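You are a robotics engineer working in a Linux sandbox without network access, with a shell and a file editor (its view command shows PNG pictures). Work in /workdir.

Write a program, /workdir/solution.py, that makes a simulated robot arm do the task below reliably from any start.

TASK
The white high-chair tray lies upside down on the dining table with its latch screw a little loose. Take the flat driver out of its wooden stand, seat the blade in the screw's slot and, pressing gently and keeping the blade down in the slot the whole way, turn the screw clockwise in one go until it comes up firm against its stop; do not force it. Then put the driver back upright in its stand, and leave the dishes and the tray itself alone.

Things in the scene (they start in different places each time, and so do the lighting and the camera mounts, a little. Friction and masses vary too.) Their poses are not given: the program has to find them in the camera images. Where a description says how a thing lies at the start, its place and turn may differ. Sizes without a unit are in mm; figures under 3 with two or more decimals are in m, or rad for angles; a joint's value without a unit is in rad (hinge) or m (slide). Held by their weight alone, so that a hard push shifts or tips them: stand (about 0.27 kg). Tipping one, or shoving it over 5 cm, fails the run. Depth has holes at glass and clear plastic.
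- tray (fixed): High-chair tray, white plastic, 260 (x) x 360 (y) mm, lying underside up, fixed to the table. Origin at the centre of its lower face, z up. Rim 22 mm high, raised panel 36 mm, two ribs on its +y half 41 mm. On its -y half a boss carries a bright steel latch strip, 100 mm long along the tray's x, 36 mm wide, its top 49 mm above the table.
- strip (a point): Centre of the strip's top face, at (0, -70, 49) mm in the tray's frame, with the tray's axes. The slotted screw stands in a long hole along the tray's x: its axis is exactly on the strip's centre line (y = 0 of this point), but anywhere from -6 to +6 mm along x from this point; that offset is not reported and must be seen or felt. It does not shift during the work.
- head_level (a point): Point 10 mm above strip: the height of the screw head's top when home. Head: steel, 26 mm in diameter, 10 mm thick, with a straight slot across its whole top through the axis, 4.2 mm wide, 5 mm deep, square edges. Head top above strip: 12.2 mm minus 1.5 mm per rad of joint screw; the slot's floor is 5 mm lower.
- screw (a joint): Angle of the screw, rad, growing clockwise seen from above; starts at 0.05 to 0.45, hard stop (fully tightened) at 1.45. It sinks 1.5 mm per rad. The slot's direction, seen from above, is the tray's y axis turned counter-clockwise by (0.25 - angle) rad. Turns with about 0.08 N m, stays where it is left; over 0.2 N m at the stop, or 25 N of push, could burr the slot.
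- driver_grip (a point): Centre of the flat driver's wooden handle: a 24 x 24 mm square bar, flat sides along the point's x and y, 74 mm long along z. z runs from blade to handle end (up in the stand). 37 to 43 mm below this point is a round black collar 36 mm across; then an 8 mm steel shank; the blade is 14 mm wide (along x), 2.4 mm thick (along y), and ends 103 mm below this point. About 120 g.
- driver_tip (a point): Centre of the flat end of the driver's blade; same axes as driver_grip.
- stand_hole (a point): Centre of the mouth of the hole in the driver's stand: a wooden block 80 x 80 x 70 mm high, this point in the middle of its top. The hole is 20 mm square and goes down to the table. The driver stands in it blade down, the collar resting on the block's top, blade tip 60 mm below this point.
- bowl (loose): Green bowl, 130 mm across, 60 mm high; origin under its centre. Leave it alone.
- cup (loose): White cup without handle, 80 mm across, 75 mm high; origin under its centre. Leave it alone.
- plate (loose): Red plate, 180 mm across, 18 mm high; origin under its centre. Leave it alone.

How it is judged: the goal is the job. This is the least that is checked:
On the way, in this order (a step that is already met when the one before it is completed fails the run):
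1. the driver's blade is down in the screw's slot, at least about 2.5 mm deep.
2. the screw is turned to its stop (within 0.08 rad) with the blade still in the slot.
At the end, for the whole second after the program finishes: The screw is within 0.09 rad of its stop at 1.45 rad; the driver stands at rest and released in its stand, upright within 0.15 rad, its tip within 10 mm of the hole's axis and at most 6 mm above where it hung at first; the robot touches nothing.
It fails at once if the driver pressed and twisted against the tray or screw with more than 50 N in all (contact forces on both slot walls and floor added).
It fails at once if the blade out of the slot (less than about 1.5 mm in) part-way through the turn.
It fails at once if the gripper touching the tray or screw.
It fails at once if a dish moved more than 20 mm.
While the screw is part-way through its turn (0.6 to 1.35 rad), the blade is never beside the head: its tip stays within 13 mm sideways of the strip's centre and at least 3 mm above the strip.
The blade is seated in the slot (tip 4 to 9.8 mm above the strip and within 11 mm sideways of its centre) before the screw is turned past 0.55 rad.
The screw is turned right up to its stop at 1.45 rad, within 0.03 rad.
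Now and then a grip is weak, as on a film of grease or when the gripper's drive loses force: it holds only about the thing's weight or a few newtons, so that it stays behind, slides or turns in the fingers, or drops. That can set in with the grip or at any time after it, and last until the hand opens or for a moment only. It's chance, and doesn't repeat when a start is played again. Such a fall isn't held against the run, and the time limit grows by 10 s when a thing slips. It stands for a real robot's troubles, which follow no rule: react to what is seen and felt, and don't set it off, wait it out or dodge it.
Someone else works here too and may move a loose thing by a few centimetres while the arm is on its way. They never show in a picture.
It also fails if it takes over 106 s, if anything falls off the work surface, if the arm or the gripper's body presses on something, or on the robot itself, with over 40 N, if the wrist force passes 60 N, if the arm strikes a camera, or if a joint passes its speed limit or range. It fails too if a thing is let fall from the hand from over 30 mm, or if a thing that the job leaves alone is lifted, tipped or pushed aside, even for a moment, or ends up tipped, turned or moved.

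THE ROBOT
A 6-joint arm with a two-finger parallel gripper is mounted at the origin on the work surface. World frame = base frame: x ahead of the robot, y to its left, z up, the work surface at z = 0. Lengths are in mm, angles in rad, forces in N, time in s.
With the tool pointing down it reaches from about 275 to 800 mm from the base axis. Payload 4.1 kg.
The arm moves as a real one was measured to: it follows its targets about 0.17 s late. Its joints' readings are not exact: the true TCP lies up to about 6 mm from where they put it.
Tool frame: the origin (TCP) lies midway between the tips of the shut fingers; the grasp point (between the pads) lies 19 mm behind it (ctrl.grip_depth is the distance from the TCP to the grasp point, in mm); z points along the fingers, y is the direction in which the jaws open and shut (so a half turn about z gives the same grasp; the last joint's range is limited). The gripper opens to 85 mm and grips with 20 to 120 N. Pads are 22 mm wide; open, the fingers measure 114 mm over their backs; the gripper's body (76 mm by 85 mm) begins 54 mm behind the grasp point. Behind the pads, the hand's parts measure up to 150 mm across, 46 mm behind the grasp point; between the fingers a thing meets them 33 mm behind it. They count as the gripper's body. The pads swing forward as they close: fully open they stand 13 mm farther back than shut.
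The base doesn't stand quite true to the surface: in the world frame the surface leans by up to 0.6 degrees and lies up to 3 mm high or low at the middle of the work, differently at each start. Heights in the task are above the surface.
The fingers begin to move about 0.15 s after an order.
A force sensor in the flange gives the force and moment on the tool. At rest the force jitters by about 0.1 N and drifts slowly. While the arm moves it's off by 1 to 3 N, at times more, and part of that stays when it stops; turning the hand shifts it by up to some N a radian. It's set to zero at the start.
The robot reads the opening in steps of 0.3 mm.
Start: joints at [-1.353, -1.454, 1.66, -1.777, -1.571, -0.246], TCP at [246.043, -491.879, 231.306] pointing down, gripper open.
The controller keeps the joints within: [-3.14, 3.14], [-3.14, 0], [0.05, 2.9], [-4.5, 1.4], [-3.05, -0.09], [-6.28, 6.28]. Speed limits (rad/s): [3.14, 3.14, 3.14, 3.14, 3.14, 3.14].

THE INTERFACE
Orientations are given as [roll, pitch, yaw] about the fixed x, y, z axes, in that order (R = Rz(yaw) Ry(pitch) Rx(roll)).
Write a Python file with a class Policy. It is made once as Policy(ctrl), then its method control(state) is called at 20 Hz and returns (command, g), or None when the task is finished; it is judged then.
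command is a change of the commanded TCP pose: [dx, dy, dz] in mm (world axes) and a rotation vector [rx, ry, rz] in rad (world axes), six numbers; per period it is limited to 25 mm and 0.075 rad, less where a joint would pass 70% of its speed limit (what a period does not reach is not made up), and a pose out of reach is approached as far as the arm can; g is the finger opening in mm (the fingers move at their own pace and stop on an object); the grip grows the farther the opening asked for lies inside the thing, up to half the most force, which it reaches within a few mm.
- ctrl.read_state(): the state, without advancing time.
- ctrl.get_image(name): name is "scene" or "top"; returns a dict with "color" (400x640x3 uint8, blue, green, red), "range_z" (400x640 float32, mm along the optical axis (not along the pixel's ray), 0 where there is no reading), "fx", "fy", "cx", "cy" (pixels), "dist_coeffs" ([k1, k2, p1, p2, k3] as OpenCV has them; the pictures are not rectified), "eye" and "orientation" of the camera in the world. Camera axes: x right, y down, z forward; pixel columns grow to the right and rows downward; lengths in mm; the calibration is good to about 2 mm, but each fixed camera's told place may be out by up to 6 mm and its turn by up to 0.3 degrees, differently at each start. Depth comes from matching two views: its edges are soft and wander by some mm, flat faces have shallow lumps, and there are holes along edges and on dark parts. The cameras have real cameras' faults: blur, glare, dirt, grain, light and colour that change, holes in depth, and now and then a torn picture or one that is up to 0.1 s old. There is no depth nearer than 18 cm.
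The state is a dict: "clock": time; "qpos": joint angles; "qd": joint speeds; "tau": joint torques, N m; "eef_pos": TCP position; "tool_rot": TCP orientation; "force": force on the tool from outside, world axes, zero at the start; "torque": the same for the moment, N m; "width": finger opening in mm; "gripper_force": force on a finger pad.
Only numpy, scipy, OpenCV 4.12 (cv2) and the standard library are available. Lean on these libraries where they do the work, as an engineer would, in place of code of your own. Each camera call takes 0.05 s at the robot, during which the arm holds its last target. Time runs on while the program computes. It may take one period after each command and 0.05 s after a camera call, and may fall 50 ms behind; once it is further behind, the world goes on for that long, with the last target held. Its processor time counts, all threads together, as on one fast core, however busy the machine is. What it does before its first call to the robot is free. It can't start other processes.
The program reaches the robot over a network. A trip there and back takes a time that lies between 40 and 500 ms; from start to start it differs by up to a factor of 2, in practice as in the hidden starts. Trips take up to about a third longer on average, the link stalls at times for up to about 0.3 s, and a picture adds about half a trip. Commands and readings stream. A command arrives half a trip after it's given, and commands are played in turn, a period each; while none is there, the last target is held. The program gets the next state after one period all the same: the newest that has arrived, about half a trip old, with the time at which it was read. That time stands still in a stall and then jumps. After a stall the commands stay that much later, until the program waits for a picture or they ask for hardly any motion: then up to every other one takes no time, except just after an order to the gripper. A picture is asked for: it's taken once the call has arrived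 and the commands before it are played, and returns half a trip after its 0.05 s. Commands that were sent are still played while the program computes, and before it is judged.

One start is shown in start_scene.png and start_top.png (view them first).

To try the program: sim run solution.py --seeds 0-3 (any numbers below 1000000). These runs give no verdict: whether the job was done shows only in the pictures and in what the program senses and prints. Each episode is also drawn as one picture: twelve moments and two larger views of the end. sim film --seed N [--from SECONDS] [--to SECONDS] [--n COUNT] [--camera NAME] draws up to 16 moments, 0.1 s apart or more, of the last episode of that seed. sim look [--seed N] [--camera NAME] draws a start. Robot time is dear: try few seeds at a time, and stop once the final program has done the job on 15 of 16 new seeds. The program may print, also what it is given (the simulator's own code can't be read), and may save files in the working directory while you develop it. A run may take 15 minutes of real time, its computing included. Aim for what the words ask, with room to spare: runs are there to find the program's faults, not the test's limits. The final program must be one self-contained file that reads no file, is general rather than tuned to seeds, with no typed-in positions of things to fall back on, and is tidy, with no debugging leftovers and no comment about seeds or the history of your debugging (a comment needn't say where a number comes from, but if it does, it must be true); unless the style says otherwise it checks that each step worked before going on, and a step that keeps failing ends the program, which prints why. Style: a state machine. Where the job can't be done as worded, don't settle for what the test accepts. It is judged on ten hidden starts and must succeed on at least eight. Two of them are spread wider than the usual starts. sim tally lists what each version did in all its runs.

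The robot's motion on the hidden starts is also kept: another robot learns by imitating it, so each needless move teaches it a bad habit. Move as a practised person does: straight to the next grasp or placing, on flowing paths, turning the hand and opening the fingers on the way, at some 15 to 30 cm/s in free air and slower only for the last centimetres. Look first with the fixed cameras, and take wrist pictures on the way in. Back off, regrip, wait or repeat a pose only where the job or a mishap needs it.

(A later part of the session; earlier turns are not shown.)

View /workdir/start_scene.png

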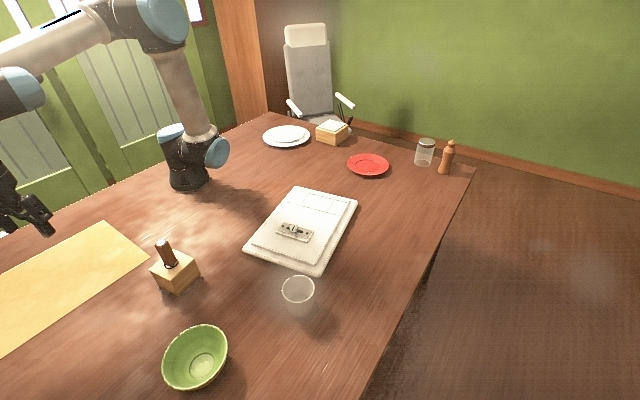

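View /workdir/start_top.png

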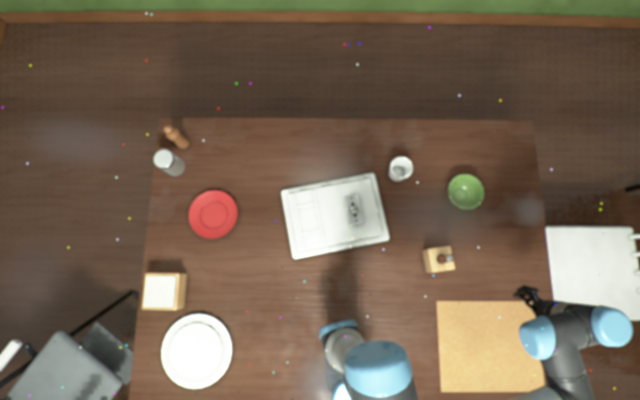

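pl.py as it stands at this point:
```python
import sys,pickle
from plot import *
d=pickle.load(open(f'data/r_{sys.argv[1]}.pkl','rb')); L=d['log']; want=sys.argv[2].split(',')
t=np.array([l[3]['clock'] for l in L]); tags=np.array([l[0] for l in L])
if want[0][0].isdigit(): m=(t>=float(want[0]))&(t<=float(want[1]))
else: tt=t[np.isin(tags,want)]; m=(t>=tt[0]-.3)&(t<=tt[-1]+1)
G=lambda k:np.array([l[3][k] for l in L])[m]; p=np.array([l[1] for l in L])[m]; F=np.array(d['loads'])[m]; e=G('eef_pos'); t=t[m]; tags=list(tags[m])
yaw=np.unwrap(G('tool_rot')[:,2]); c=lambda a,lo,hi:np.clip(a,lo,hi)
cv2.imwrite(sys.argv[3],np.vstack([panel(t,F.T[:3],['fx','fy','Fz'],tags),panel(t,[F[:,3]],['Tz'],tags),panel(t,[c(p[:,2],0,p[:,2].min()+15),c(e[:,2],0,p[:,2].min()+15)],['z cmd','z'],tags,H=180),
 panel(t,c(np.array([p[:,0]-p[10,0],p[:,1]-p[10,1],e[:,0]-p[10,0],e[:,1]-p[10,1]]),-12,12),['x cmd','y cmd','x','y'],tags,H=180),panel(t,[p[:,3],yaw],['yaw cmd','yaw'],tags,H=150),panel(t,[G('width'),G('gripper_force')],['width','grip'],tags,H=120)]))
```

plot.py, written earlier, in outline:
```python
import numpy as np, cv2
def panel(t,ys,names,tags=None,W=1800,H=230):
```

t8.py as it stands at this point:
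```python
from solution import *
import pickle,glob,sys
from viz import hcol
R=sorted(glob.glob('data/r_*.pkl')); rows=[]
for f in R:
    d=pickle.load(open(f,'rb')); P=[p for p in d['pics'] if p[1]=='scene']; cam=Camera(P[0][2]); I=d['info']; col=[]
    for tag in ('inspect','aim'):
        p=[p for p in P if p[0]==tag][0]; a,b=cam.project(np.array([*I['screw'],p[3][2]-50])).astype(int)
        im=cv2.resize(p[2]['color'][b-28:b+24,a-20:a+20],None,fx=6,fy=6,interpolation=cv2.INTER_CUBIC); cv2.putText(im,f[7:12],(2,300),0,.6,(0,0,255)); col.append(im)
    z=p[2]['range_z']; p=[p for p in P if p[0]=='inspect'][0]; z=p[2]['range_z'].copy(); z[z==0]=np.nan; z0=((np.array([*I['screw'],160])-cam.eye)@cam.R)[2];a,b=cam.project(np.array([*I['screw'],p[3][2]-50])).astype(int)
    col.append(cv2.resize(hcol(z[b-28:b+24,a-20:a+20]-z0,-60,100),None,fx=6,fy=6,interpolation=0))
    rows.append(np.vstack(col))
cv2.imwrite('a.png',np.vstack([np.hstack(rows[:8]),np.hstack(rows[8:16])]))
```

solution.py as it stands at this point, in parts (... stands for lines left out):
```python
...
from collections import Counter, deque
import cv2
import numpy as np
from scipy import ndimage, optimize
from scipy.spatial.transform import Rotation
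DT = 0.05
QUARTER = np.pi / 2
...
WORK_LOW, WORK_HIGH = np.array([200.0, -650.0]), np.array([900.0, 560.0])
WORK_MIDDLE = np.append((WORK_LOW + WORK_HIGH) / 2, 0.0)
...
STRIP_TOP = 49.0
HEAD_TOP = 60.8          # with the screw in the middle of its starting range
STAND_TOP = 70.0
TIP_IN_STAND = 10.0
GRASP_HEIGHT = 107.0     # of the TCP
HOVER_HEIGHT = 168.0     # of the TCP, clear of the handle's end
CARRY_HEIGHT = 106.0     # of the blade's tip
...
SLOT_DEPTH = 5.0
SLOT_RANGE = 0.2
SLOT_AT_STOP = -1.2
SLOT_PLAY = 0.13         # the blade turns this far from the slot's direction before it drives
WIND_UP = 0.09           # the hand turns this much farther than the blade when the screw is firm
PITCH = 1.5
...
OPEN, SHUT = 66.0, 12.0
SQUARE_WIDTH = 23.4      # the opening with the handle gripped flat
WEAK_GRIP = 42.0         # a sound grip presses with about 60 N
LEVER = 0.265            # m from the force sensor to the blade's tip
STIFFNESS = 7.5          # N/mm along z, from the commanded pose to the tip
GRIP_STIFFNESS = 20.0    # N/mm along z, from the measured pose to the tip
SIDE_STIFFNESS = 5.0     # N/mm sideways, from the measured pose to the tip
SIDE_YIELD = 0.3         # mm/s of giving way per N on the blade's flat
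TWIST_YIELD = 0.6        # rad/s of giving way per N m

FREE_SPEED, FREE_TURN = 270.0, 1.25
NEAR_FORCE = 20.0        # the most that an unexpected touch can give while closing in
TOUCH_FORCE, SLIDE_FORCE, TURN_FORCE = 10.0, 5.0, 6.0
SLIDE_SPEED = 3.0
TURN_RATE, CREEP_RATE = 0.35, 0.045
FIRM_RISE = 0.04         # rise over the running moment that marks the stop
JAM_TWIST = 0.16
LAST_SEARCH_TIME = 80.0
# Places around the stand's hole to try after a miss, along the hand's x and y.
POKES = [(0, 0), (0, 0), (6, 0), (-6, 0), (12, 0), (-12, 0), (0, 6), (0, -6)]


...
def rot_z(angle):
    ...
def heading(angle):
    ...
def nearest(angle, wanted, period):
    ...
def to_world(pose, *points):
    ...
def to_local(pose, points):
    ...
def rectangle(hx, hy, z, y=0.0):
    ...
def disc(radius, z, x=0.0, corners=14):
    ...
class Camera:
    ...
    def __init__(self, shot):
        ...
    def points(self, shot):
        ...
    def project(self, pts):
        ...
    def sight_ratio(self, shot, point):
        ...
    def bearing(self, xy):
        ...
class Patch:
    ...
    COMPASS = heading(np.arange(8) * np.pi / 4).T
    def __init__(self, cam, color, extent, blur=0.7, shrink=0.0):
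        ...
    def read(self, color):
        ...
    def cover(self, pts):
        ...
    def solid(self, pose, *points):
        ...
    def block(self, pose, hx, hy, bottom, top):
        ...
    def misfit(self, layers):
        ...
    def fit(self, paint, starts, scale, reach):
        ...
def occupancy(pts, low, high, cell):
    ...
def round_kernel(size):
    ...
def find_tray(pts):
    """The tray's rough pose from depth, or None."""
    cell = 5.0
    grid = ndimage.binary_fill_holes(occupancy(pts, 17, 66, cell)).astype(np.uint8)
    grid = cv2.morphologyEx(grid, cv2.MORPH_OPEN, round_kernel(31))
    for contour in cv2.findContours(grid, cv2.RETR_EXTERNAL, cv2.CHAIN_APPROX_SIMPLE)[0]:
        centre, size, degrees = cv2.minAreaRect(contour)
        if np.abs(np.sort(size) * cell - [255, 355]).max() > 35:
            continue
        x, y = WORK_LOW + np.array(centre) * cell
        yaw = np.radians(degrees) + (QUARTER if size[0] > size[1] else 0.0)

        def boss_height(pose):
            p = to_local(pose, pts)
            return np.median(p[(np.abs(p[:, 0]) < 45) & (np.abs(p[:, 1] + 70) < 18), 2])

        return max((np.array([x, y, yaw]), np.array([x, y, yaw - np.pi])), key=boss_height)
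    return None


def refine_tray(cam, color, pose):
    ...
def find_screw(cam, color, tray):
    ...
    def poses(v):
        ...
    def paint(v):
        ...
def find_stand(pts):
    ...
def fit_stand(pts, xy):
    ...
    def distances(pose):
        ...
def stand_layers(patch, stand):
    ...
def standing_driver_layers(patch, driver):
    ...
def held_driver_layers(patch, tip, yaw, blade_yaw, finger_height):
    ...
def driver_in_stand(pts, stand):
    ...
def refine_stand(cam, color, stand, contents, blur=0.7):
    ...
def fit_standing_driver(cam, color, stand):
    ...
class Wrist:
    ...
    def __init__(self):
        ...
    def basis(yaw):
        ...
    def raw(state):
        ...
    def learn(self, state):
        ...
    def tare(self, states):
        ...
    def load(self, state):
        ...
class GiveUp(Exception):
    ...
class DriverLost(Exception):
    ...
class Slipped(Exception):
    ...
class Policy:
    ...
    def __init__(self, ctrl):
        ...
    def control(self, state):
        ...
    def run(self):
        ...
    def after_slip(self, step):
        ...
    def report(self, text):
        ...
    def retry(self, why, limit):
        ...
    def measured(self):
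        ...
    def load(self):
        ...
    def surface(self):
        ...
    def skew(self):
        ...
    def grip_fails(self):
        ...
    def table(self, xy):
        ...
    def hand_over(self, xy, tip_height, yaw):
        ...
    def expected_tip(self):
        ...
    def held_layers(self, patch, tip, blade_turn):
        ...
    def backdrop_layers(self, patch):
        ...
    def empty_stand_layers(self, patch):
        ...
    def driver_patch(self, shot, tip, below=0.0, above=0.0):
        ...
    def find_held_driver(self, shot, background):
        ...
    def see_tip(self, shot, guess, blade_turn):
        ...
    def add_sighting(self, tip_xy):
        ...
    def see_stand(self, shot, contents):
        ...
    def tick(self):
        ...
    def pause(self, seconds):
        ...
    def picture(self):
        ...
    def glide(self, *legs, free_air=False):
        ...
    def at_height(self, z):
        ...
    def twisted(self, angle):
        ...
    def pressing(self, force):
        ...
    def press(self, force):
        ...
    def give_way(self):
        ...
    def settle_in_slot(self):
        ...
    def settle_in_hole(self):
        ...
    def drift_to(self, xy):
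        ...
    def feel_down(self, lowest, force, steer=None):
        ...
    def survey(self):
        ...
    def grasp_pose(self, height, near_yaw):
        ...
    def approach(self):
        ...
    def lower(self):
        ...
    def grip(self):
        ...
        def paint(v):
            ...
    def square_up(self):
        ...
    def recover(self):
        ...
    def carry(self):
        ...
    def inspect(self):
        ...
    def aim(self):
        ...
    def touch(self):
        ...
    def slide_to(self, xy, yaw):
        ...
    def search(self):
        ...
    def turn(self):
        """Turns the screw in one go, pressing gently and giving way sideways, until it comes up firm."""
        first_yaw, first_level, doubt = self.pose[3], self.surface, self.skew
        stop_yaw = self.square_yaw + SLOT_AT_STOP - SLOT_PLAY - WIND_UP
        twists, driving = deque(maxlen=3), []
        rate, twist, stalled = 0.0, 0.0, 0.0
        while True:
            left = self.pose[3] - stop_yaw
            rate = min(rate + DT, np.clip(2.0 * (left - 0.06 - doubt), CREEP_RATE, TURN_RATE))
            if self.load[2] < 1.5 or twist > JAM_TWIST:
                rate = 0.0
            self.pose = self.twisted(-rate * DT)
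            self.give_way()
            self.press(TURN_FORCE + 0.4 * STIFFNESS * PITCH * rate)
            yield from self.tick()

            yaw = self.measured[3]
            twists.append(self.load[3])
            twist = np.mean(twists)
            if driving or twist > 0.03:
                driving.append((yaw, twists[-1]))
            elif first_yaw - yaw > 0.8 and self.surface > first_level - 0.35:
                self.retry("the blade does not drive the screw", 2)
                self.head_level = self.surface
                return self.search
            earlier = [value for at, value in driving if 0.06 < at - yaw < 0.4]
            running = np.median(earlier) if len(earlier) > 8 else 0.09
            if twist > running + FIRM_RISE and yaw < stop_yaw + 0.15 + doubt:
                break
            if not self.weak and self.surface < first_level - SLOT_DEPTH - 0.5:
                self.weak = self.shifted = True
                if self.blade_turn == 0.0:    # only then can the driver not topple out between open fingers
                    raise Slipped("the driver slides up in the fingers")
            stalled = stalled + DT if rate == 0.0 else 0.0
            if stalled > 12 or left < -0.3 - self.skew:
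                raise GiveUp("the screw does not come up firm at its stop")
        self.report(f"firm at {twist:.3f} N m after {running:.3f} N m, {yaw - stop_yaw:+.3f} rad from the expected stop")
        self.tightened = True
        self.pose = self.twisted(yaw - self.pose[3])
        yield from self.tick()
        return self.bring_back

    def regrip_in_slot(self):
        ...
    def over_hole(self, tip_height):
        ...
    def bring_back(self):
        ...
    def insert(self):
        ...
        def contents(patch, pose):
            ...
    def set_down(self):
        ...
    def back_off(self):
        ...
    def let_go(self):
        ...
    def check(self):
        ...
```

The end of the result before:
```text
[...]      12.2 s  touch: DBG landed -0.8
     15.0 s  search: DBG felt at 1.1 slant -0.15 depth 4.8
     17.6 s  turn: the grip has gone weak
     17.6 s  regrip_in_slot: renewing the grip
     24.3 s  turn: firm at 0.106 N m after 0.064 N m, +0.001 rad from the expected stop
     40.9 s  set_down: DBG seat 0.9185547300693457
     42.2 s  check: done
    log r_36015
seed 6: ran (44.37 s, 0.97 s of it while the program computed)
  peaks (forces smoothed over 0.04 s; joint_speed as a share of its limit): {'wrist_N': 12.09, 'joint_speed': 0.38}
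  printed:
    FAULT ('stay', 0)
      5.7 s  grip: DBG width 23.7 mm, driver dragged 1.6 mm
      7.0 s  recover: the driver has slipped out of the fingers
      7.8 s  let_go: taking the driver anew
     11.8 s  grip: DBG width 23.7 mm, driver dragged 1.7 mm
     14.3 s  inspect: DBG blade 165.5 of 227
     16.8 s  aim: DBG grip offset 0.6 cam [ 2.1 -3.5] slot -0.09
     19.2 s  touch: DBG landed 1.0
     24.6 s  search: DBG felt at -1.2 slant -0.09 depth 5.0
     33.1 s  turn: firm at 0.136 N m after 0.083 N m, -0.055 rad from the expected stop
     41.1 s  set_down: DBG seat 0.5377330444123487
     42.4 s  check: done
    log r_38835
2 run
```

```bash
cd /workdir; python3 pl.py 36015 turn a.png; sim run fault.py --seeds 1-3 | grep -v 'drawn, pic'
```

View /workdir/a.png

```text
seed 1: ran (56.35 s, 1.12 s of it while the program computed)
  peaks (forces smoothed over 0.04 s; joint_speed as a share of its limit): {'wrist_N': 27.91, 'joint_speed': 0.39}
  printed:
    FAULT ('carry', 1.3)
      5.1 s  grip: DBG width 23.4 mm, driver dragged 5.5 mm
      7.0 s  carry: the grip has gone weak
     21.9 s  set_down: DBG seat 0.6279116060914447
     23.0 s  let_go: taking the driver anew
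     26.2 s  grip: DBG width 23.4 mm, driver dragged 4.9 mm
     29.2 s  inspect: DBG blade 128.7 of 242
     31.6 s  aim: DBG grip offset 1.8 cam [ 0.  -1.2] slot -0.20
     34.3 s  touch: DBG landed -1.2
     39.1 s  search: DBG felt at -1.1 slant -0.15 depth 4.8
     45.4 s  turn: firm at 0.113 N m after 0.068 N m, +0.003 rad from the expected stop
     53.3 s  set_down: DBG seat 0.4218778967223358
     54.6 s  check: done
    log r_35270
seed 2: ran (52.31 s, 1.12 s of it while the program computed)
  peaks (forces smoothed over 0.04 s; joint_speed as a share of its limit): {'wrist_N': 19.99, 'joint_speed': 0.36}
  printed:
    FAULT ('carry', 0.0)
      5.7 s  grip: DBG width 23.4 mm, driver dragged 0.2 mm
      6.3 s  carry: the grip has gone weak
     21.9 s  set_down: DBG seat 0.3961120697142917
     23.0 s  let_go: taking the driver anew
     26.2 s  grip: DBG width 23.4 mm, driver dragged -0.5 mm
     28.5 s  inspect: DBG blade 76.8 of 215
     30.4 s  aim: DBG grip offset -4.3 cam [-3.4  5. ] slot -0.05
     35.2 s  touch: DBG landed -6.2
     41.7 s  turn: firm at 0.111 N m after 0.071 N m, +0.010 rad from the expected stop
     49.2 s  set_down: DBG seat 0.4050872687311795
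     50.5 s  check: done
    log r_35167
seed 3: ran (39.3 s, 0.96 s of it while the program computed)
  peaks (forces smoothed over 0.04 s; joint_speed as a share of its limit): {'wrist_N': 25.35, 'joint_speed': 0.39}
  printed:
    FAULT ('bring_back', 1.6)
      5.1 s  grip: DBG width 23.4 mm, driver dragged 1.3 mm
      7.6 s  inspect: DBG blade 97.5 of 144
      9.7 s  aim: DBG grip offset 0.3 cam [ 0.4 -0.7] slot 0.03
     13.3 s  touch: DBG landed -3.9
     20.2 s  turn: firm at 0.106 N m after 0.061 N m, -0.008 rad from the expected stop
     22.4 s  bring_back: the grip has gone weak
     36.3 s  set_down: DBG seat 0.6346654188888152
     37.6 s  check: done
    log r_35456
3 run
```

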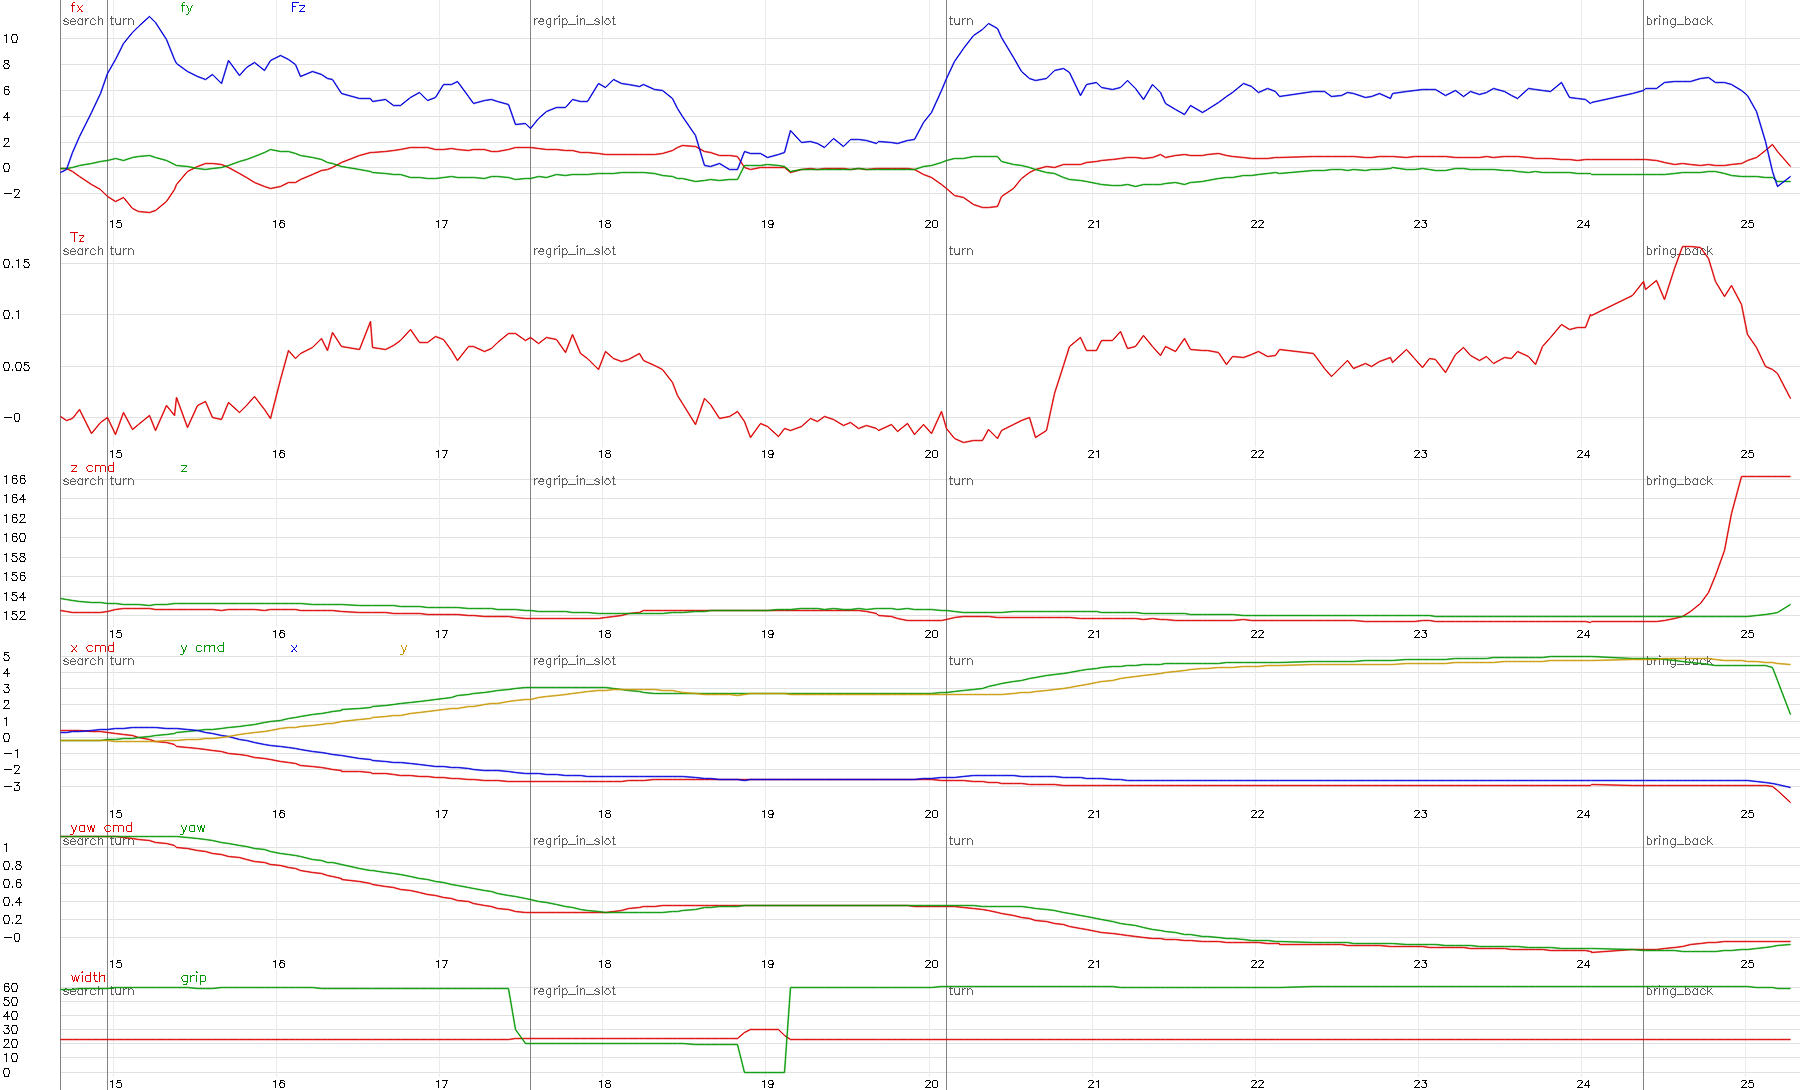

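```bash
cd /workdir; python3 - <<'E'
import re
s=open('/workdir/solution.py').read()
def rep(a,b):
    global s
    assert s.count(a)==1,a
    s=s.replace(a,b)
rep("occupancy(pts, 17, 66, cell)","occupancy(pts, 26, 66, cell)")
rep("[255, 355]).max() > 35","[228, 328]).max() > 35")
rep('''"""The tray's rough pose from depth, or None."""''','''"""The tray's rough pose from the depth of its raised panel, or None."""''')
rep('''            if self.load[2] < 1.5 or twist > JAM_TWIST:
''','''            blind = rate == CREEP_RATE and self.measured[3] - self.pose[3] > CREEP_LEAD
            if self.load[2] < 1.5 or twist > JAM_TWIST or blind:
''')
rep("FIRM_RISE =","CREEP_LEAD = 0.034       # near the stop, the most that the target may run ahead of the last reading\nFIRM_RISE =")
open('/workdir/solution.py','w').write(s)
E
cat > t11.py <<'E'
from solution import *
import solution as S, pickle,glob
np.set_printoptions(precision=2,suppress=True,linewidth=200)
o=cv2.minAreaRect
def spy(c): r=o(c); spy.l.append(np.sort(r[1])*5); return r
cv2.minAreaRect=spy
for f in sorted(glob.glob('data/r_*.pkl')):
    d=pickle.load(open(f,'rb')); ts,ss=d['pics'][0][2],d['pics'][1][2]; top,sc=Camera(ts),Camera(ss); spy.l=[]
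    r=find_tray(top.points(ts)); t,q=refine_tray(top,ts['color'],r); t2,q2=refine_tray(sc,ss['color'],t)
    pts=sc.points(ss); xy=find_stand(np.r_[top.points(ts),pts]); st=fit_stand(pts,xy)
    near = pts[(np.linalg.norm(pts[:, :2] - xy, axis=1) < 66) & (pts[:, 2] > 12) & (pts[:, 2] < 78)]; qq=np.abs(to_local(st, near)) - [40, 40, 70]
    print(f[7:12],spy.l,r-t,round(q,2),round(q2,2),round(t2[2]-t[2],3),xy-st[:2],round(np.mean(np.abs(np.linalg.norm(np.maximum(qq,0),axis=1)+np.minimum(qq.max(1),0))<4),2))
E
OMP_NUM_THREADS=1 python3 t11.py
cat > move_tail.py <<'E'

_P2=Policy
class Policy(_P2):
    done=set()
    def control(s,st):
        a=s.tray[0]*7 if s.tray is not None else 0
        if s.step_name=='survey' and not hasattr(s,'wrapped'): pass
        return super().control(st)
    def survey(s):
        r=yield from super().survey()
        d=np.append(45*heading(s.scene.bearing(s.stand)+(int(s.tray[0])%3-1)*.7),0); s.stand=s.stand+d; s.driver=s.driver+d; return r
    def turn(s):
        r=yield from super().turn()
        s.stand=s.stand+np.append(45*heading(s.scene.bearing(s.stand)+(int(s.tray[1])%3-1)*.7),0); return r
E
cat solution.py dev_tail.py move_tail.py > move.py; sim run move.py --seeds 16-19 | grep -v 'drawn, pic'
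```

```text
33350 [array([229.46, 319.67])] [ 2.63  1.77 -0.04] 0.99 1.0 -0.01 [3.77 2.31] 0.92
34455 [array([232.43, 319.39])] [ 6.1   1.3  -0.04] 0.93 0.97 -0.001 [6.69 0.85] 0.93
34763 [array([221.92, 320.15])] [4.06 2.53 0.03] 1.0 0.76 -0.008 [4.1  0.45] 0.93
35080 [array([219.09, 325.54])] [ 4.07  2.33 -0.02] 0.99 1.0 0.006 [2.47 3.07] 0.94
35167 [array([234.75, 324.99])] [ 4.77 -0.6  -0.01] 0.96 1.0 -0.003 [ 4.93 -2.4 ] 0.93
35261 [array([233.1, 329.2])] [ 7.66 -3.47  0.01] 1.0 0.96 0.005 [-2.9   7.19] 0.92
35270 [array([229.2 , 316.51])] [ 4.38  2.88 -0.03] 0.99 0.79 -0.002 [0.43 2.93] 0.92
35275 [array([230.85, 325.71])] [ 5.9   1.03 -0.07] 0.98 0.92 -0.005 [5.43 1.82] 0.93
35392 [array([229.46, 328.49])] [ 2.58  2.79 -0.  ] 1.0 0.78 -0.002 [ 2.77 -0.28] 0.93
35456 [array([223.73, 326.79])] [2.69 1.2  0.01] 0.83 0.89 0.001 [ 6.03 -0.89] 0.9
35524 [array([221.62, 326.14])] [ 4.56  2.88 -0.  ] 1.0 0.74 0.0 [ 2.83 -2.75] 0.91
36015 [array([221.36, 320.97])] [ 3.04  2.87 -0.03] 0.98 1.0 0.002 [6.35 3.68] 0.93
36116 [array([220.71, 324.11])] [ 7.13 -2.72  0.01] 0.99 0.96 0.003 [6.57 0.62] 0.95
36788 [array([231.42, 323.59])] [ 4.06  0.64 -0.02] 1.0 0.81 -0.004 [-0.48 -0.38] 0.94
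36898 [array([230.23, 321.44])] [ 3.2   1.75 -0.01] 1.0 1.0 -0.004 [9.9  5.91] 0.93
37772 [array([223.31, 321.56])] [6.88 2.87 0.02] 1.0 0.97 0.002 [-5.49  3.75] 0.93
37868 [array([222.48, 322.4 ])] [2.56 6.48 0.02] 0.95 0.88 0.001 [3.17 7.31] 0.93
38396 [array([228.97, 334.96])] [ 4.19  3.21 -0.04] 1.0 0.99 -0.003 [5.45 0.64] 0.93
38774 [array([227.97, 328.19])] [ 3.93  0.32 -0.01] 1.0 1.0 -0.002 [5.86 0.81] 0.92
38835 [array([219.44, 319.54])] [5.21 0.88 0.  ] 1.0 0.95 0.003 [5.46 3.43] 0.94
seed 16: ran (62.83 s, 0.98 s of it while the program computed)
  peaks (forces smoothed over 0.04 s; joint_speed as a share of its limit): {'wrist_N': 10.5, 'joint_speed': 0.4}
  printed:
      3.1 s  approach: the stand has moved 44 mm
      6.2 s  grip: DBG width 30.9 mm, driver dragged -5.5 mm
      6.2 s  grip: the handle is askew in the fingers
      8.2 s  grip: DBG width 24.3 mm, driver dragged -4.7 mm
     10.8 s  inspect: DBG blade 146.3 of 201
     13.0 s  aim: DBG grip offset 0.2 cam [-1.8  6.5] slot 0.15
     15.4 s  touch: DBG landed -0.4
     41.5 s  search: DBG felt at 4.6 slant 0.15 depth 4.9
     52.1 s  turn: firm at 0.098 N m after 0.057 N m, -0.080 rad from the expected stop
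     55.2 s  insert: the stand has moved 45 mm
     59.8 s  set_down: DBG seat 0.32074150783945754
     61.1 s  check: done
    log r_35524
seed 17: ran (33.77 s, 0.85 s of it while the program computed)
  peaks (forces smoothed over 0.04 s; joint_speed as a share of its limit): {'wrist_N': 9.78, 'joint_speed': 0.39}
  printed:
      3.3 s  approach: the stand has moved 44 mm
      6.2 s  grip: DBG width 23.7 mm, driver dragged 3.1 mm
      8.5 s  inspect: DBG blade 58.4 of 287
     10.8 s  aim: DBG grip offset -1.5 cam [1.6 3. ] slot 0.12
     14.8 s  touch: DBG landed -5.1
     23.3 s  turn: firm at 0.145 N m after 0.096 N m, -0.029 rad from the expected stop
     25.9 s  insert: the stand has moved 46 mm
     30.8 s  set_down: DBG seat 0.4573684842073078
     32.1 s  check: done
    log r_37772
seed 18: ran (46.79 s, 1.17 s of it while the program computed)
  peaks (forces smoothed over 0.04 s; joint_speed as a share of its limit): {'wrist_N': 19.07, 'joint_speed': 0.37}
  printed:
      3.3 s  approach: the stand has moved 44 mm
      6.5 s  grip: DBG width 23.4 mm, driver dragged 0.8 mm
      9.2 s  inspect: DBG blade 153.7 of 156
     11.2 s  aim: DBG grip offset -4.0 cam [0.4 4.4] slot -0.07
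     14.4 s  touch: DBG landed -2.0
     17.3 s  search: DBG felt at 0.9 slant -0.07 depth 4.8
     23.7 s  turn: firm at 0.073 N m after 0.033 N m, +0.005 rad from the expected stop
     26.7 s  insert: the stand has moved 45 mm
     29.4 s  back_off: the blade has missed the hole
     43.7 s  set_down: DBG seat 0.5574360963432667
     45.0 s  check: done
    log r_35275
seed 19: ran (33.82 s, 0.83 s of it while the program computed)
  peaks (forces smoothed over 0.04 s; joint_speed as a share of its limit): {'wrist_N': 11.99, 'joint_speed': 0.4}
  printed:
      2.8 s  approach: the stand has moved 45 mm
      5.8 s  grip: DBG width 26.5 mm, driver dragged 2.3 mm
      5.8 s  grip: the handle is askew in the fingers
      7.6 s  grip: DBG width 23.7 mm, driver dragged 2.4 mm
     10.7 s  inspect: DBG blade 111.8 of 168
     12.7 s  aim: DBG grip offset -2.7 cam [-8.2 -0.8] slot -0.16
     16.9 s  touch: DBG landed -5.1
     22.4 s  turn: firm at 0.131 N m after 0.087 N m, +0.070 rad from the expected stop
     25.9 s  insert: the stand has moved 45 mm
     30.8 s  set_down: DBG seat 0.5763339916017856
     32.0 s  check: done
    log r_36898
4 run
```

```bash
cd /workdir; cat > t12.py <<'E'
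from solution import *
import pickle,glob
from plot import panel
np.set_printoptions(precision=3,suppress=True,linewidth=200)
rows=[]
for n in (35524,35275,36898):
    d=pickle.load(open(f'data/r_{n}.pkl','rb')); P=[p for p in d['pics'] if p[1]=='scene']; cam=Camera(P[0][2]); I=d['info']; r=[]
    print(n,[p[0] for p in P],I['stand'],I['driver'],I['home_offset'],I['camera_offset'],I['sightings'])
    for tag in ('approach','grip','inspect','aim','insert','latch'):
        if tag=='latch': im=I['backdrop']; c=np.array([*I['screw'],HEAD_TOP]); R=16
        else: p=[p for p in P if p[0]==tag]; p=p[-1 if tag=='grip' else 0]; im=p[2]['color']; c=p[3][:3]-[0,0,60 if tag!='grip' else 10]; R=32
        a,b=cam.project(c).astype(int); x=cv2.resize(cv2.getRectSubPix(im,(2*R,2*R),(float(a),float(b))),(320,320),interpolation=cv2.INTER_CUBIC)
        if tag=='latch':
            u=(cam.project(to_world([*I['screw'],I['tray'][2]+I['slot']],disc(13,HEAD_TOP),[0,13,HEAD_TOP],[0,-13,HEAD_TOP]))-[a,b]+R)*160/R
            for q in u: cv2.circle(x,tuple(q.astype(int)),2,(0,0,255),-1)
        r.append(x)
    rows.append(np.hstack(r))
cv2.imwrite('a.png',np.vstack(rows))
ims=[]
for n in (35275,34763,36015,37772):
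    d=pickle.load(open(f'data/r_{n}.pkl','rb')); L=d['log']; t=np.array([l[3]['clock'] for l in L]); tags=[l[0] for l in L]
    yaw=np.array([l[3]['tool_rot'][2] for l in L]); Tz=np.array([l[3]['torque'][2] for l in L]); m=~np.isin(tags,['turn','search','bring_back','touch','grip'])
    A=Wrist.basis(yaw); c=np.linalg.lstsq(A[m],Tz[m],rcond=None)[0]; print(n,c,(A@c-Tz)[m].std())
    ims.append(panel(t,[Tz,A@c,np.array(d['loads'])[:,3],yaw/10],['raw','model','load','yaw/10'],tags,H=330))
cv2.imwrite('b.png',np.vstack(ims))
E
python3 t12.py
```

View /workdir/a.png

View /workdir/b.png

```text
35524 ['survey', 'approach', 'grip', 'grip', 'inspect', 'aim', 'insert', 'check'] [ 593.469 -228.154    0.583] [ 598.191 -234.73     0.133] [4.55  2.021] [4.424 1.936] [(np.float64(0.6602364434024091), array([-2.193,  5.489])), (np.float64(1.628048585586888), array([-1.824,  6.659]))]
35275 ['survey', 'approach', 'grip', 'inspect', 'aim', 'insert', 'insert', 'check'] [ 605.958 -324.422    0.036] [ 612.092 -325.262    0.444] [ 0.461 -0.307] [0.254 2.724] [(np.float64(0.6769388376942258), array([-3.425,  1.423])), (np.float64(1.2526741578894893), array([-0.828,  0.618]))]
36898 ['survey', 'approach', 'grip', 'grip', 'inspect', 'aim', 'insert', 'check'] [ 431.128 -383.706   -1.186] [ 431.404 -383.513    0.888] [-6.918 -1.125] [-4.829  0.581] [(np.float64(0.6195206974074947), array([-11.054,  -2.776])), (np.float64(1.1620480864298917), array([-9.276, -3.236]))]
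35275 [-0.034  0.095  0.105] 0.017008825320620154
34763 [-0.025  0.073  0.069] 0.013229097654295544
36015 [-0.001  0.088  0.075] 0.0145681333577167
37772 [ 0.049 -0.074 -0.093] 0.015262983859534791
```

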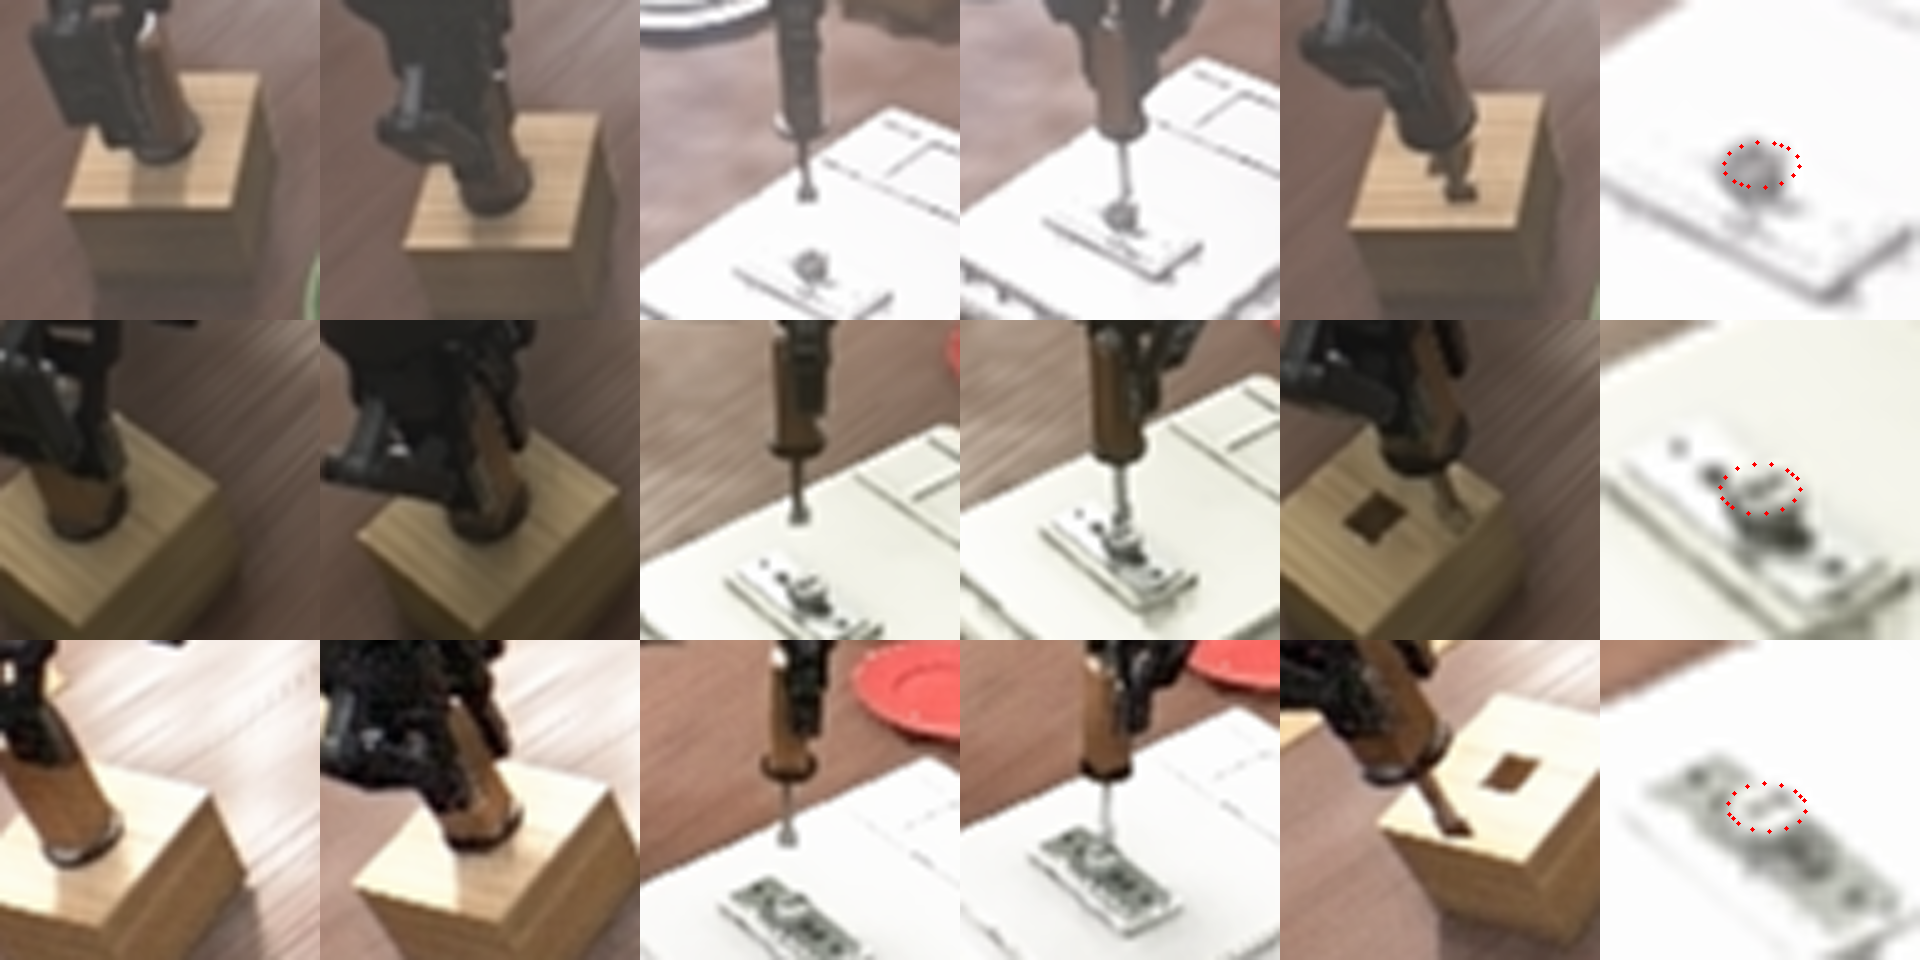

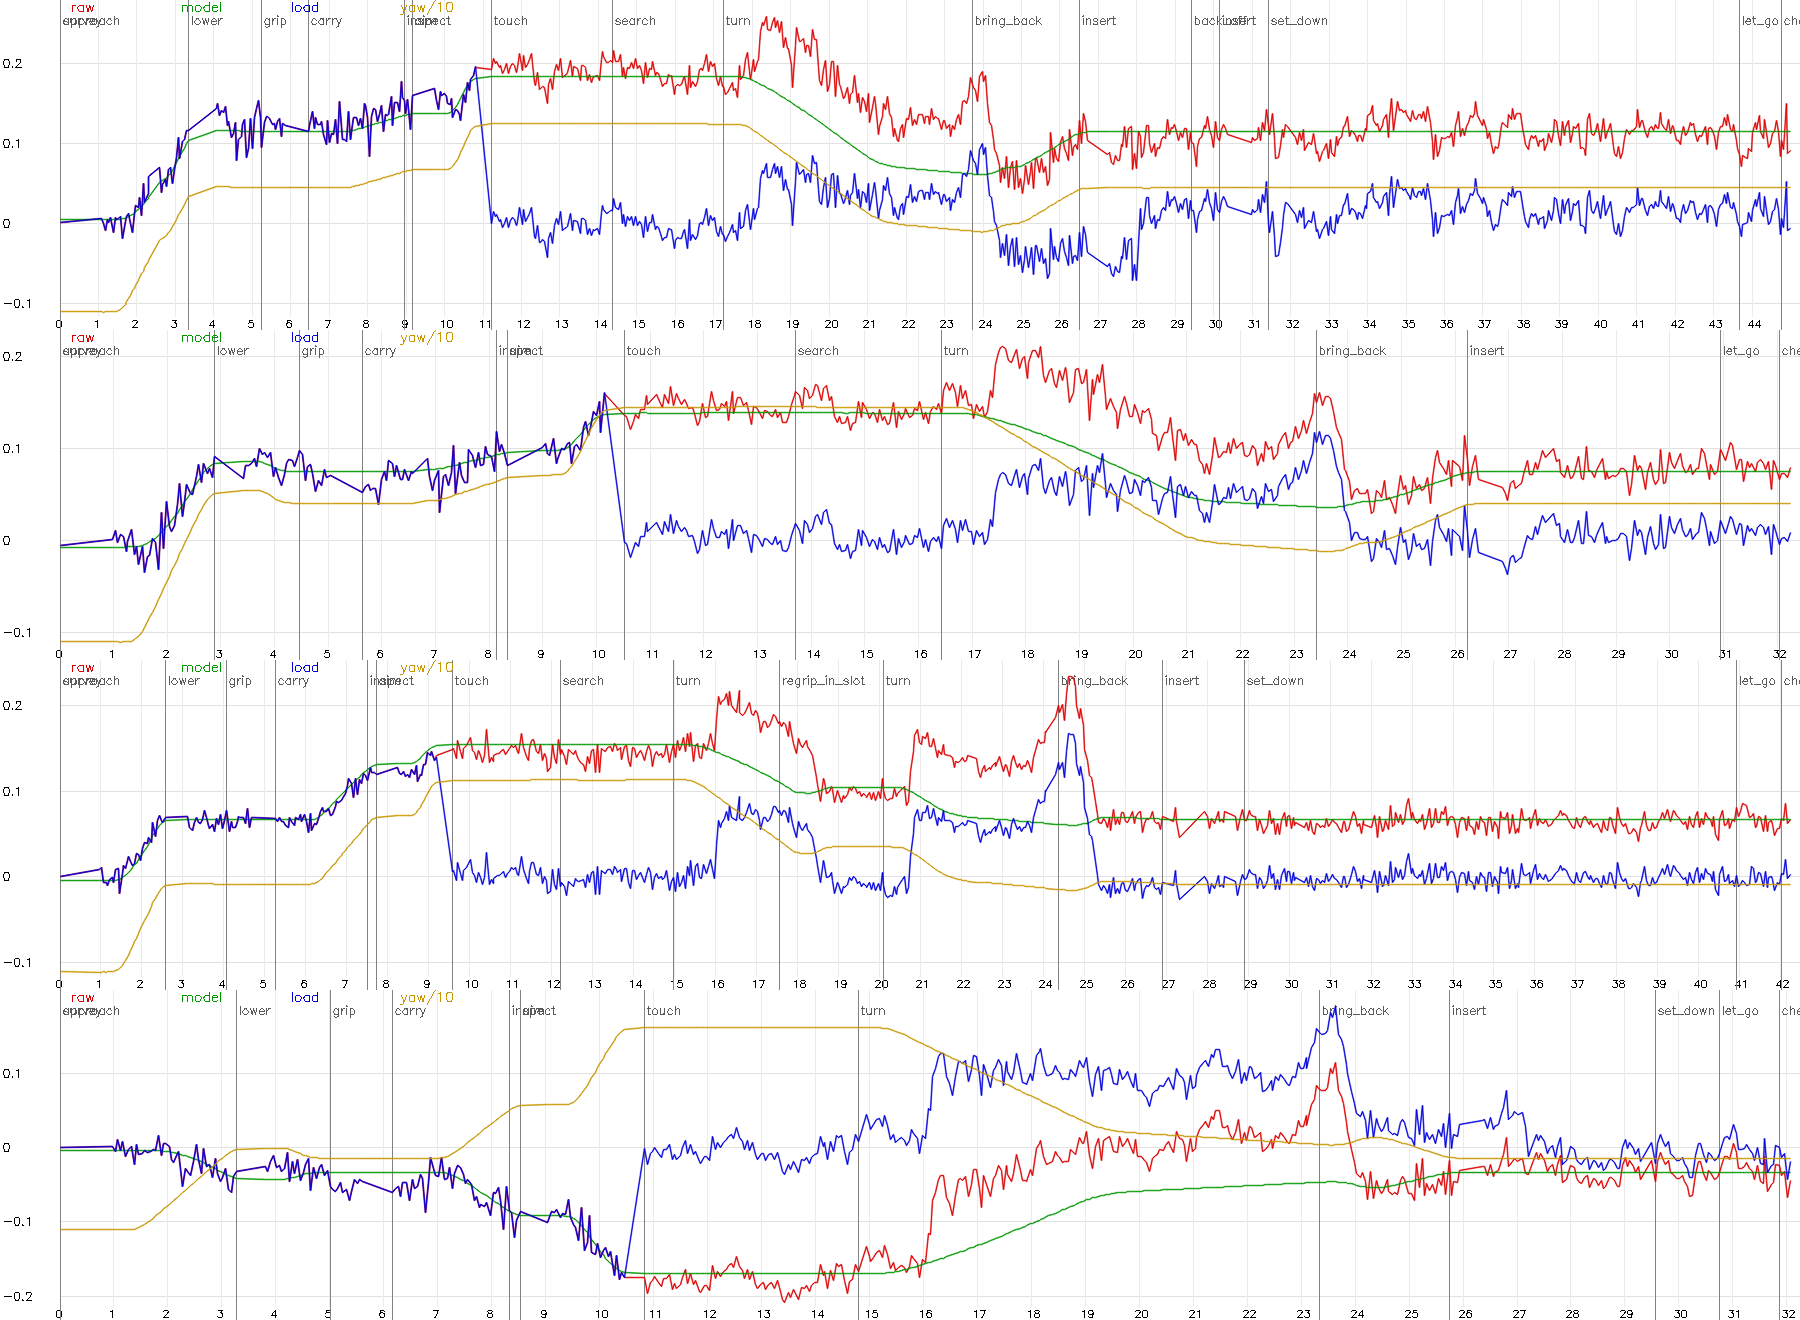

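```bash
cd /workdir; cat > t13.py <<'E'
from solution import *
import pickle,glob
np.set_printoptions(precision=3,suppress=True,linewidth=200)
for f in sorted(glob.glob('data/r_*.pkl')):
    d=pickle.load(open(f,'rb')); L=d['log']; tags=np.array([l[0] for l in L])
    if 'turn' not in tags: continue
    G=lambda k:np.array([l[3][k] for l in L]); yaw=G('tool_rot')[:,2]; T=G('torque'); F=G('force')
    k=np.argmax(tags=='touch'); tr=np.isin(tags,['approach','carry','aim'])&(np.arange(len(L))<k); te=np.isin(tags,['insert','let_go','check'])
    b=F[:,:2]-np.c_[-T[:,1],T[:,0]]/LEVER
    u=np.c_[(b*heading(yaw).T).sum(1),(b*heading(yaw+QUARTER).T).sum(1)]
    tn=np.nonzero(tags=='turn')[0][35:-22]; s=''
    for A in (Wrist.basis(yaw),np.c_[u,np.ones(len(u))],np.c_[u,Wrist.basis(yaw)]):
        c=np.linalg.solve(A[tr].T@A[tr]+np.eye(A.shape[1])*1e-3,A[tr].T@T[tr,2]); r=T[:,2]-A@c; sm=ndimage.uniform_filter1d(r,3)
        s+=' | air sd %.3f later %.3f+-%.3f turn %.3f sd %.3f max+ %.3f'%(r[tr].std(),r[te].mean(),r[te].std(),r[tn].mean(),sm[tn].std(),sm[tn].max()-np.median(sm[tn]))
        if A.shape[1]==3: cc=c
    print(f[7:12],s,cc)
E
python3 t13.py
```

```text
33350  | air sd 0.008 later -0.000+-0.009 turn 0.073 sd 0.005 max+ 0.014 | air sd 0.010 later -0.003+-0.010 turn 0.078 sd 0.005 max+ 0.011 | air sd 0.008 later -0.000+-0.009 turn 0.074 sd 0.005 max+ 0.013 [-0.008  0.01   0.007]
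34455  | air sd 0.009 later 0.004+-0.011 turn 0.090 sd 0.010 max+ 0.019 | air sd 0.010 later 0.003+-0.010 turn 0.099 sd 0.008 max+ 0.012 | air sd 0.009 later 0.002+-0.010 turn 0.094 sd 0.009 max+ 0.016 [-0.004  0.008  0.002]
34763  | air sd 0.013 later 0.008+-0.013 turn 0.069 sd 0.011 max+ 0.029 | air sd 0.016 later 0.005+-0.012 turn 0.085 sd 0.010 max+ 0.022 | air sd 0.012 later 0.008+-0.011 turn 0.077 sd 0.008 max+ 0.023 [-0.015  0.018 -0.001]
35080  | air sd 0.009 later -0.003+-0.012 turn 0.077 sd 0.007 max+ 0.015 | air sd 0.010 later 0.001+-0.008 turn 0.079 sd 0.006 max+ 0.014 | air sd 0.008 later -0.001+-0.010 turn 0.077 sd 0.006 max+ 0.014 [ 0.008 -0.011 -0.004]
35167  | air sd 0.010 later 0.000+-0.009 turn 0.071 sd 0.005 max+ 0.009 | air sd 0.010 later -0.001+-0.009 turn 0.062 sd 0.006 max+ 0.012 | air sd 0.010 later -0.001+-0.010 turn 0.068 sd 0.005 max+ 0.007 [ 0.008  0.001 -0.002]
35270  | air sd 0.010 later 0.002+-0.010 turn 0.076 sd 0.009 max+ 0.018 | air sd 0.011 later 0.002+-0.011 turn 0.088 sd 0.008 max+ 0.016 | air sd 0.009 later 0.002+-0.009 turn 0.081 sd 0.008 max+ 0.017 [0.005 0.016 0.003]
35275  | air sd 0.014 later -0.018+-0.018 turn 0.056 sd 0.014 max+ 0.040 | air sd 0.018 later -0.004+-0.013 turn 0.071 sd 0.009 max+ 0.025 | air sd 0.013 later -0.014+-0.014 turn 0.061 sd 0.011 max+ 0.028 [-0.024 -0.023 -0.   ]
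35392  | air sd 0.015 later 0.004+-0.017 turn 0.090 sd 0.011 max+ 0.020 | air sd 0.014 later -0.003+-0.011 turn 0.050 sd 0.008 max+ 0.016 | air sd 0.012 later 0.001+-0.012 turn 0.069 sd 0.008 max+ 0.018 [-0.021  0.01  -0.003]
35456  | air sd 0.008 later 0.005+-0.010 turn 0.073 sd 0.006 max+ 0.015 | air sd 0.009 later 0.001+-0.010 turn 0.076 sd 0.006 max+ 0.012 | air sd 0.008 later 0.004+-0.010 turn 0.074 sd 0.005 max+ 0.013 [ 0.001  0.006 -0.001]
35524  | air sd 0.014 later -0.002+-0.012 turn 0.071 sd 0.011 max+ 0.029 | air sd 0.016 later -0.003+-0.011 turn 0.050 sd 0.016 max+ 0.040 | air sd 0.011 later -0.001+-0.010 turn 0.067 sd 0.010 max+ 0.022 [ 0.023 -0.017 -0.   ]
36015  | air sd 0.007 later 0.002+-0.009 turn 0.056 sd 0.026 max+ 0.013 | air sd 0.007 later 0.003+-0.011 turn 0.057 sd 0.022 max+ 0.014 | air sd 0.006 later 0.002+-0.010 turn 0.056 sd 0.024 max+ 0.012 [-0.011  0.002 -0.001]
36116  | air sd 0.011 later -0.003+-0.010 turn 0.070 sd 0.007 max+ 0.014 | air sd 0.012 later -0.004+-0.008 turn 0.068 sd 0.008 max+ 0.025 | air sd 0.010 later -0.004+-0.008 turn 0.069 sd 0.007 max+ 0.018 [-0.013 -0.014  0.001]
36788  | air sd 0.011 later 0.001+-0.011 turn 0.090 sd 0.007 max+ 0.016 | air sd 0.009 later 0.001+-0.008 turn 0.087 sd 0.006 max+ 0.012 | air sd 0.009 later 0.001+-0.008 turn 0.088 sd 0.006 max+ 0.012 [-0.011 -0.006 -0.001]
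36898  | air sd 0.010 later -0.002+-0.009 turn 0.096 sd 0.012 max+ 0.020 | air sd 0.009 later -0.001+-0.009 turn 0.112 sd 0.012 max+ 0.021 | air sd 0.009 later -0.002+-0.009 turn 0.113 sd 0.012 max+ 0.021 [-0.003 -0.009  0.002]
37772  | air sd 0.015 later 0.008+-0.015 turn 0.076 sd 0.013 max+ 0.030 | air sd 0.016 later 0.009+-0.011 turn 0.048 sd 0.008 max+ 0.016 | air sd 0.012 later 0.009+-0.011 turn 0.065 sd 0.010 max+ 0.022 [ 0.027 -0.006 -0.007]
37868  | air sd 0.011 later -0.007+-0.009 turn 0.068 sd 0.009 max+ 0.017 | air sd 0.012 later -0.003+-0.008 turn 0.070 sd 0.009 max+ 0.015 | air sd 0.010 later -0.005+-0.009 turn 0.068 sd 0.008 max+ 0.014 [-0.01  -0.014 -0.001]
38396  | air sd 0.013 later -0.003+-0.010 turn 0.072 sd 0.011 max+ 0.027 | air sd 0.016 later 0.005+-0.011 turn 0.099 sd 0.013 max+ 0.049 | air sd 0.011 later -0.000+-0.010 turn 0.082 sd 0.010 max+ 0.034 [-0.004 -0.03   0.   ]
38774  | air sd 0.014 later 0.005+-0.014 turn 0.083 sd 0.009 max+ 0.014 | air sd 0.014 later 0.011+-0.011 turn 0.072 sd 0.006 max+ 0.016 | air sd 0.012 later 0.007+-0.012 turn 0.075 sd 0.006 max+ 0.015 [ 0.014 -0.018  0.007]
38835  | air sd 0.014 later -0.001+-0.015 turn 0.069 sd 0.015 max+ 0.030 | air sd 0.016 later 0.001+-0.012 turn 0.105 sd 0.007 max+ 0.021 | air sd 0.012 later 0.000+-0.011 turn 0.083 sd 0.010 max+ 0.021 [ 0.03  -0.022 -0.005]
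```

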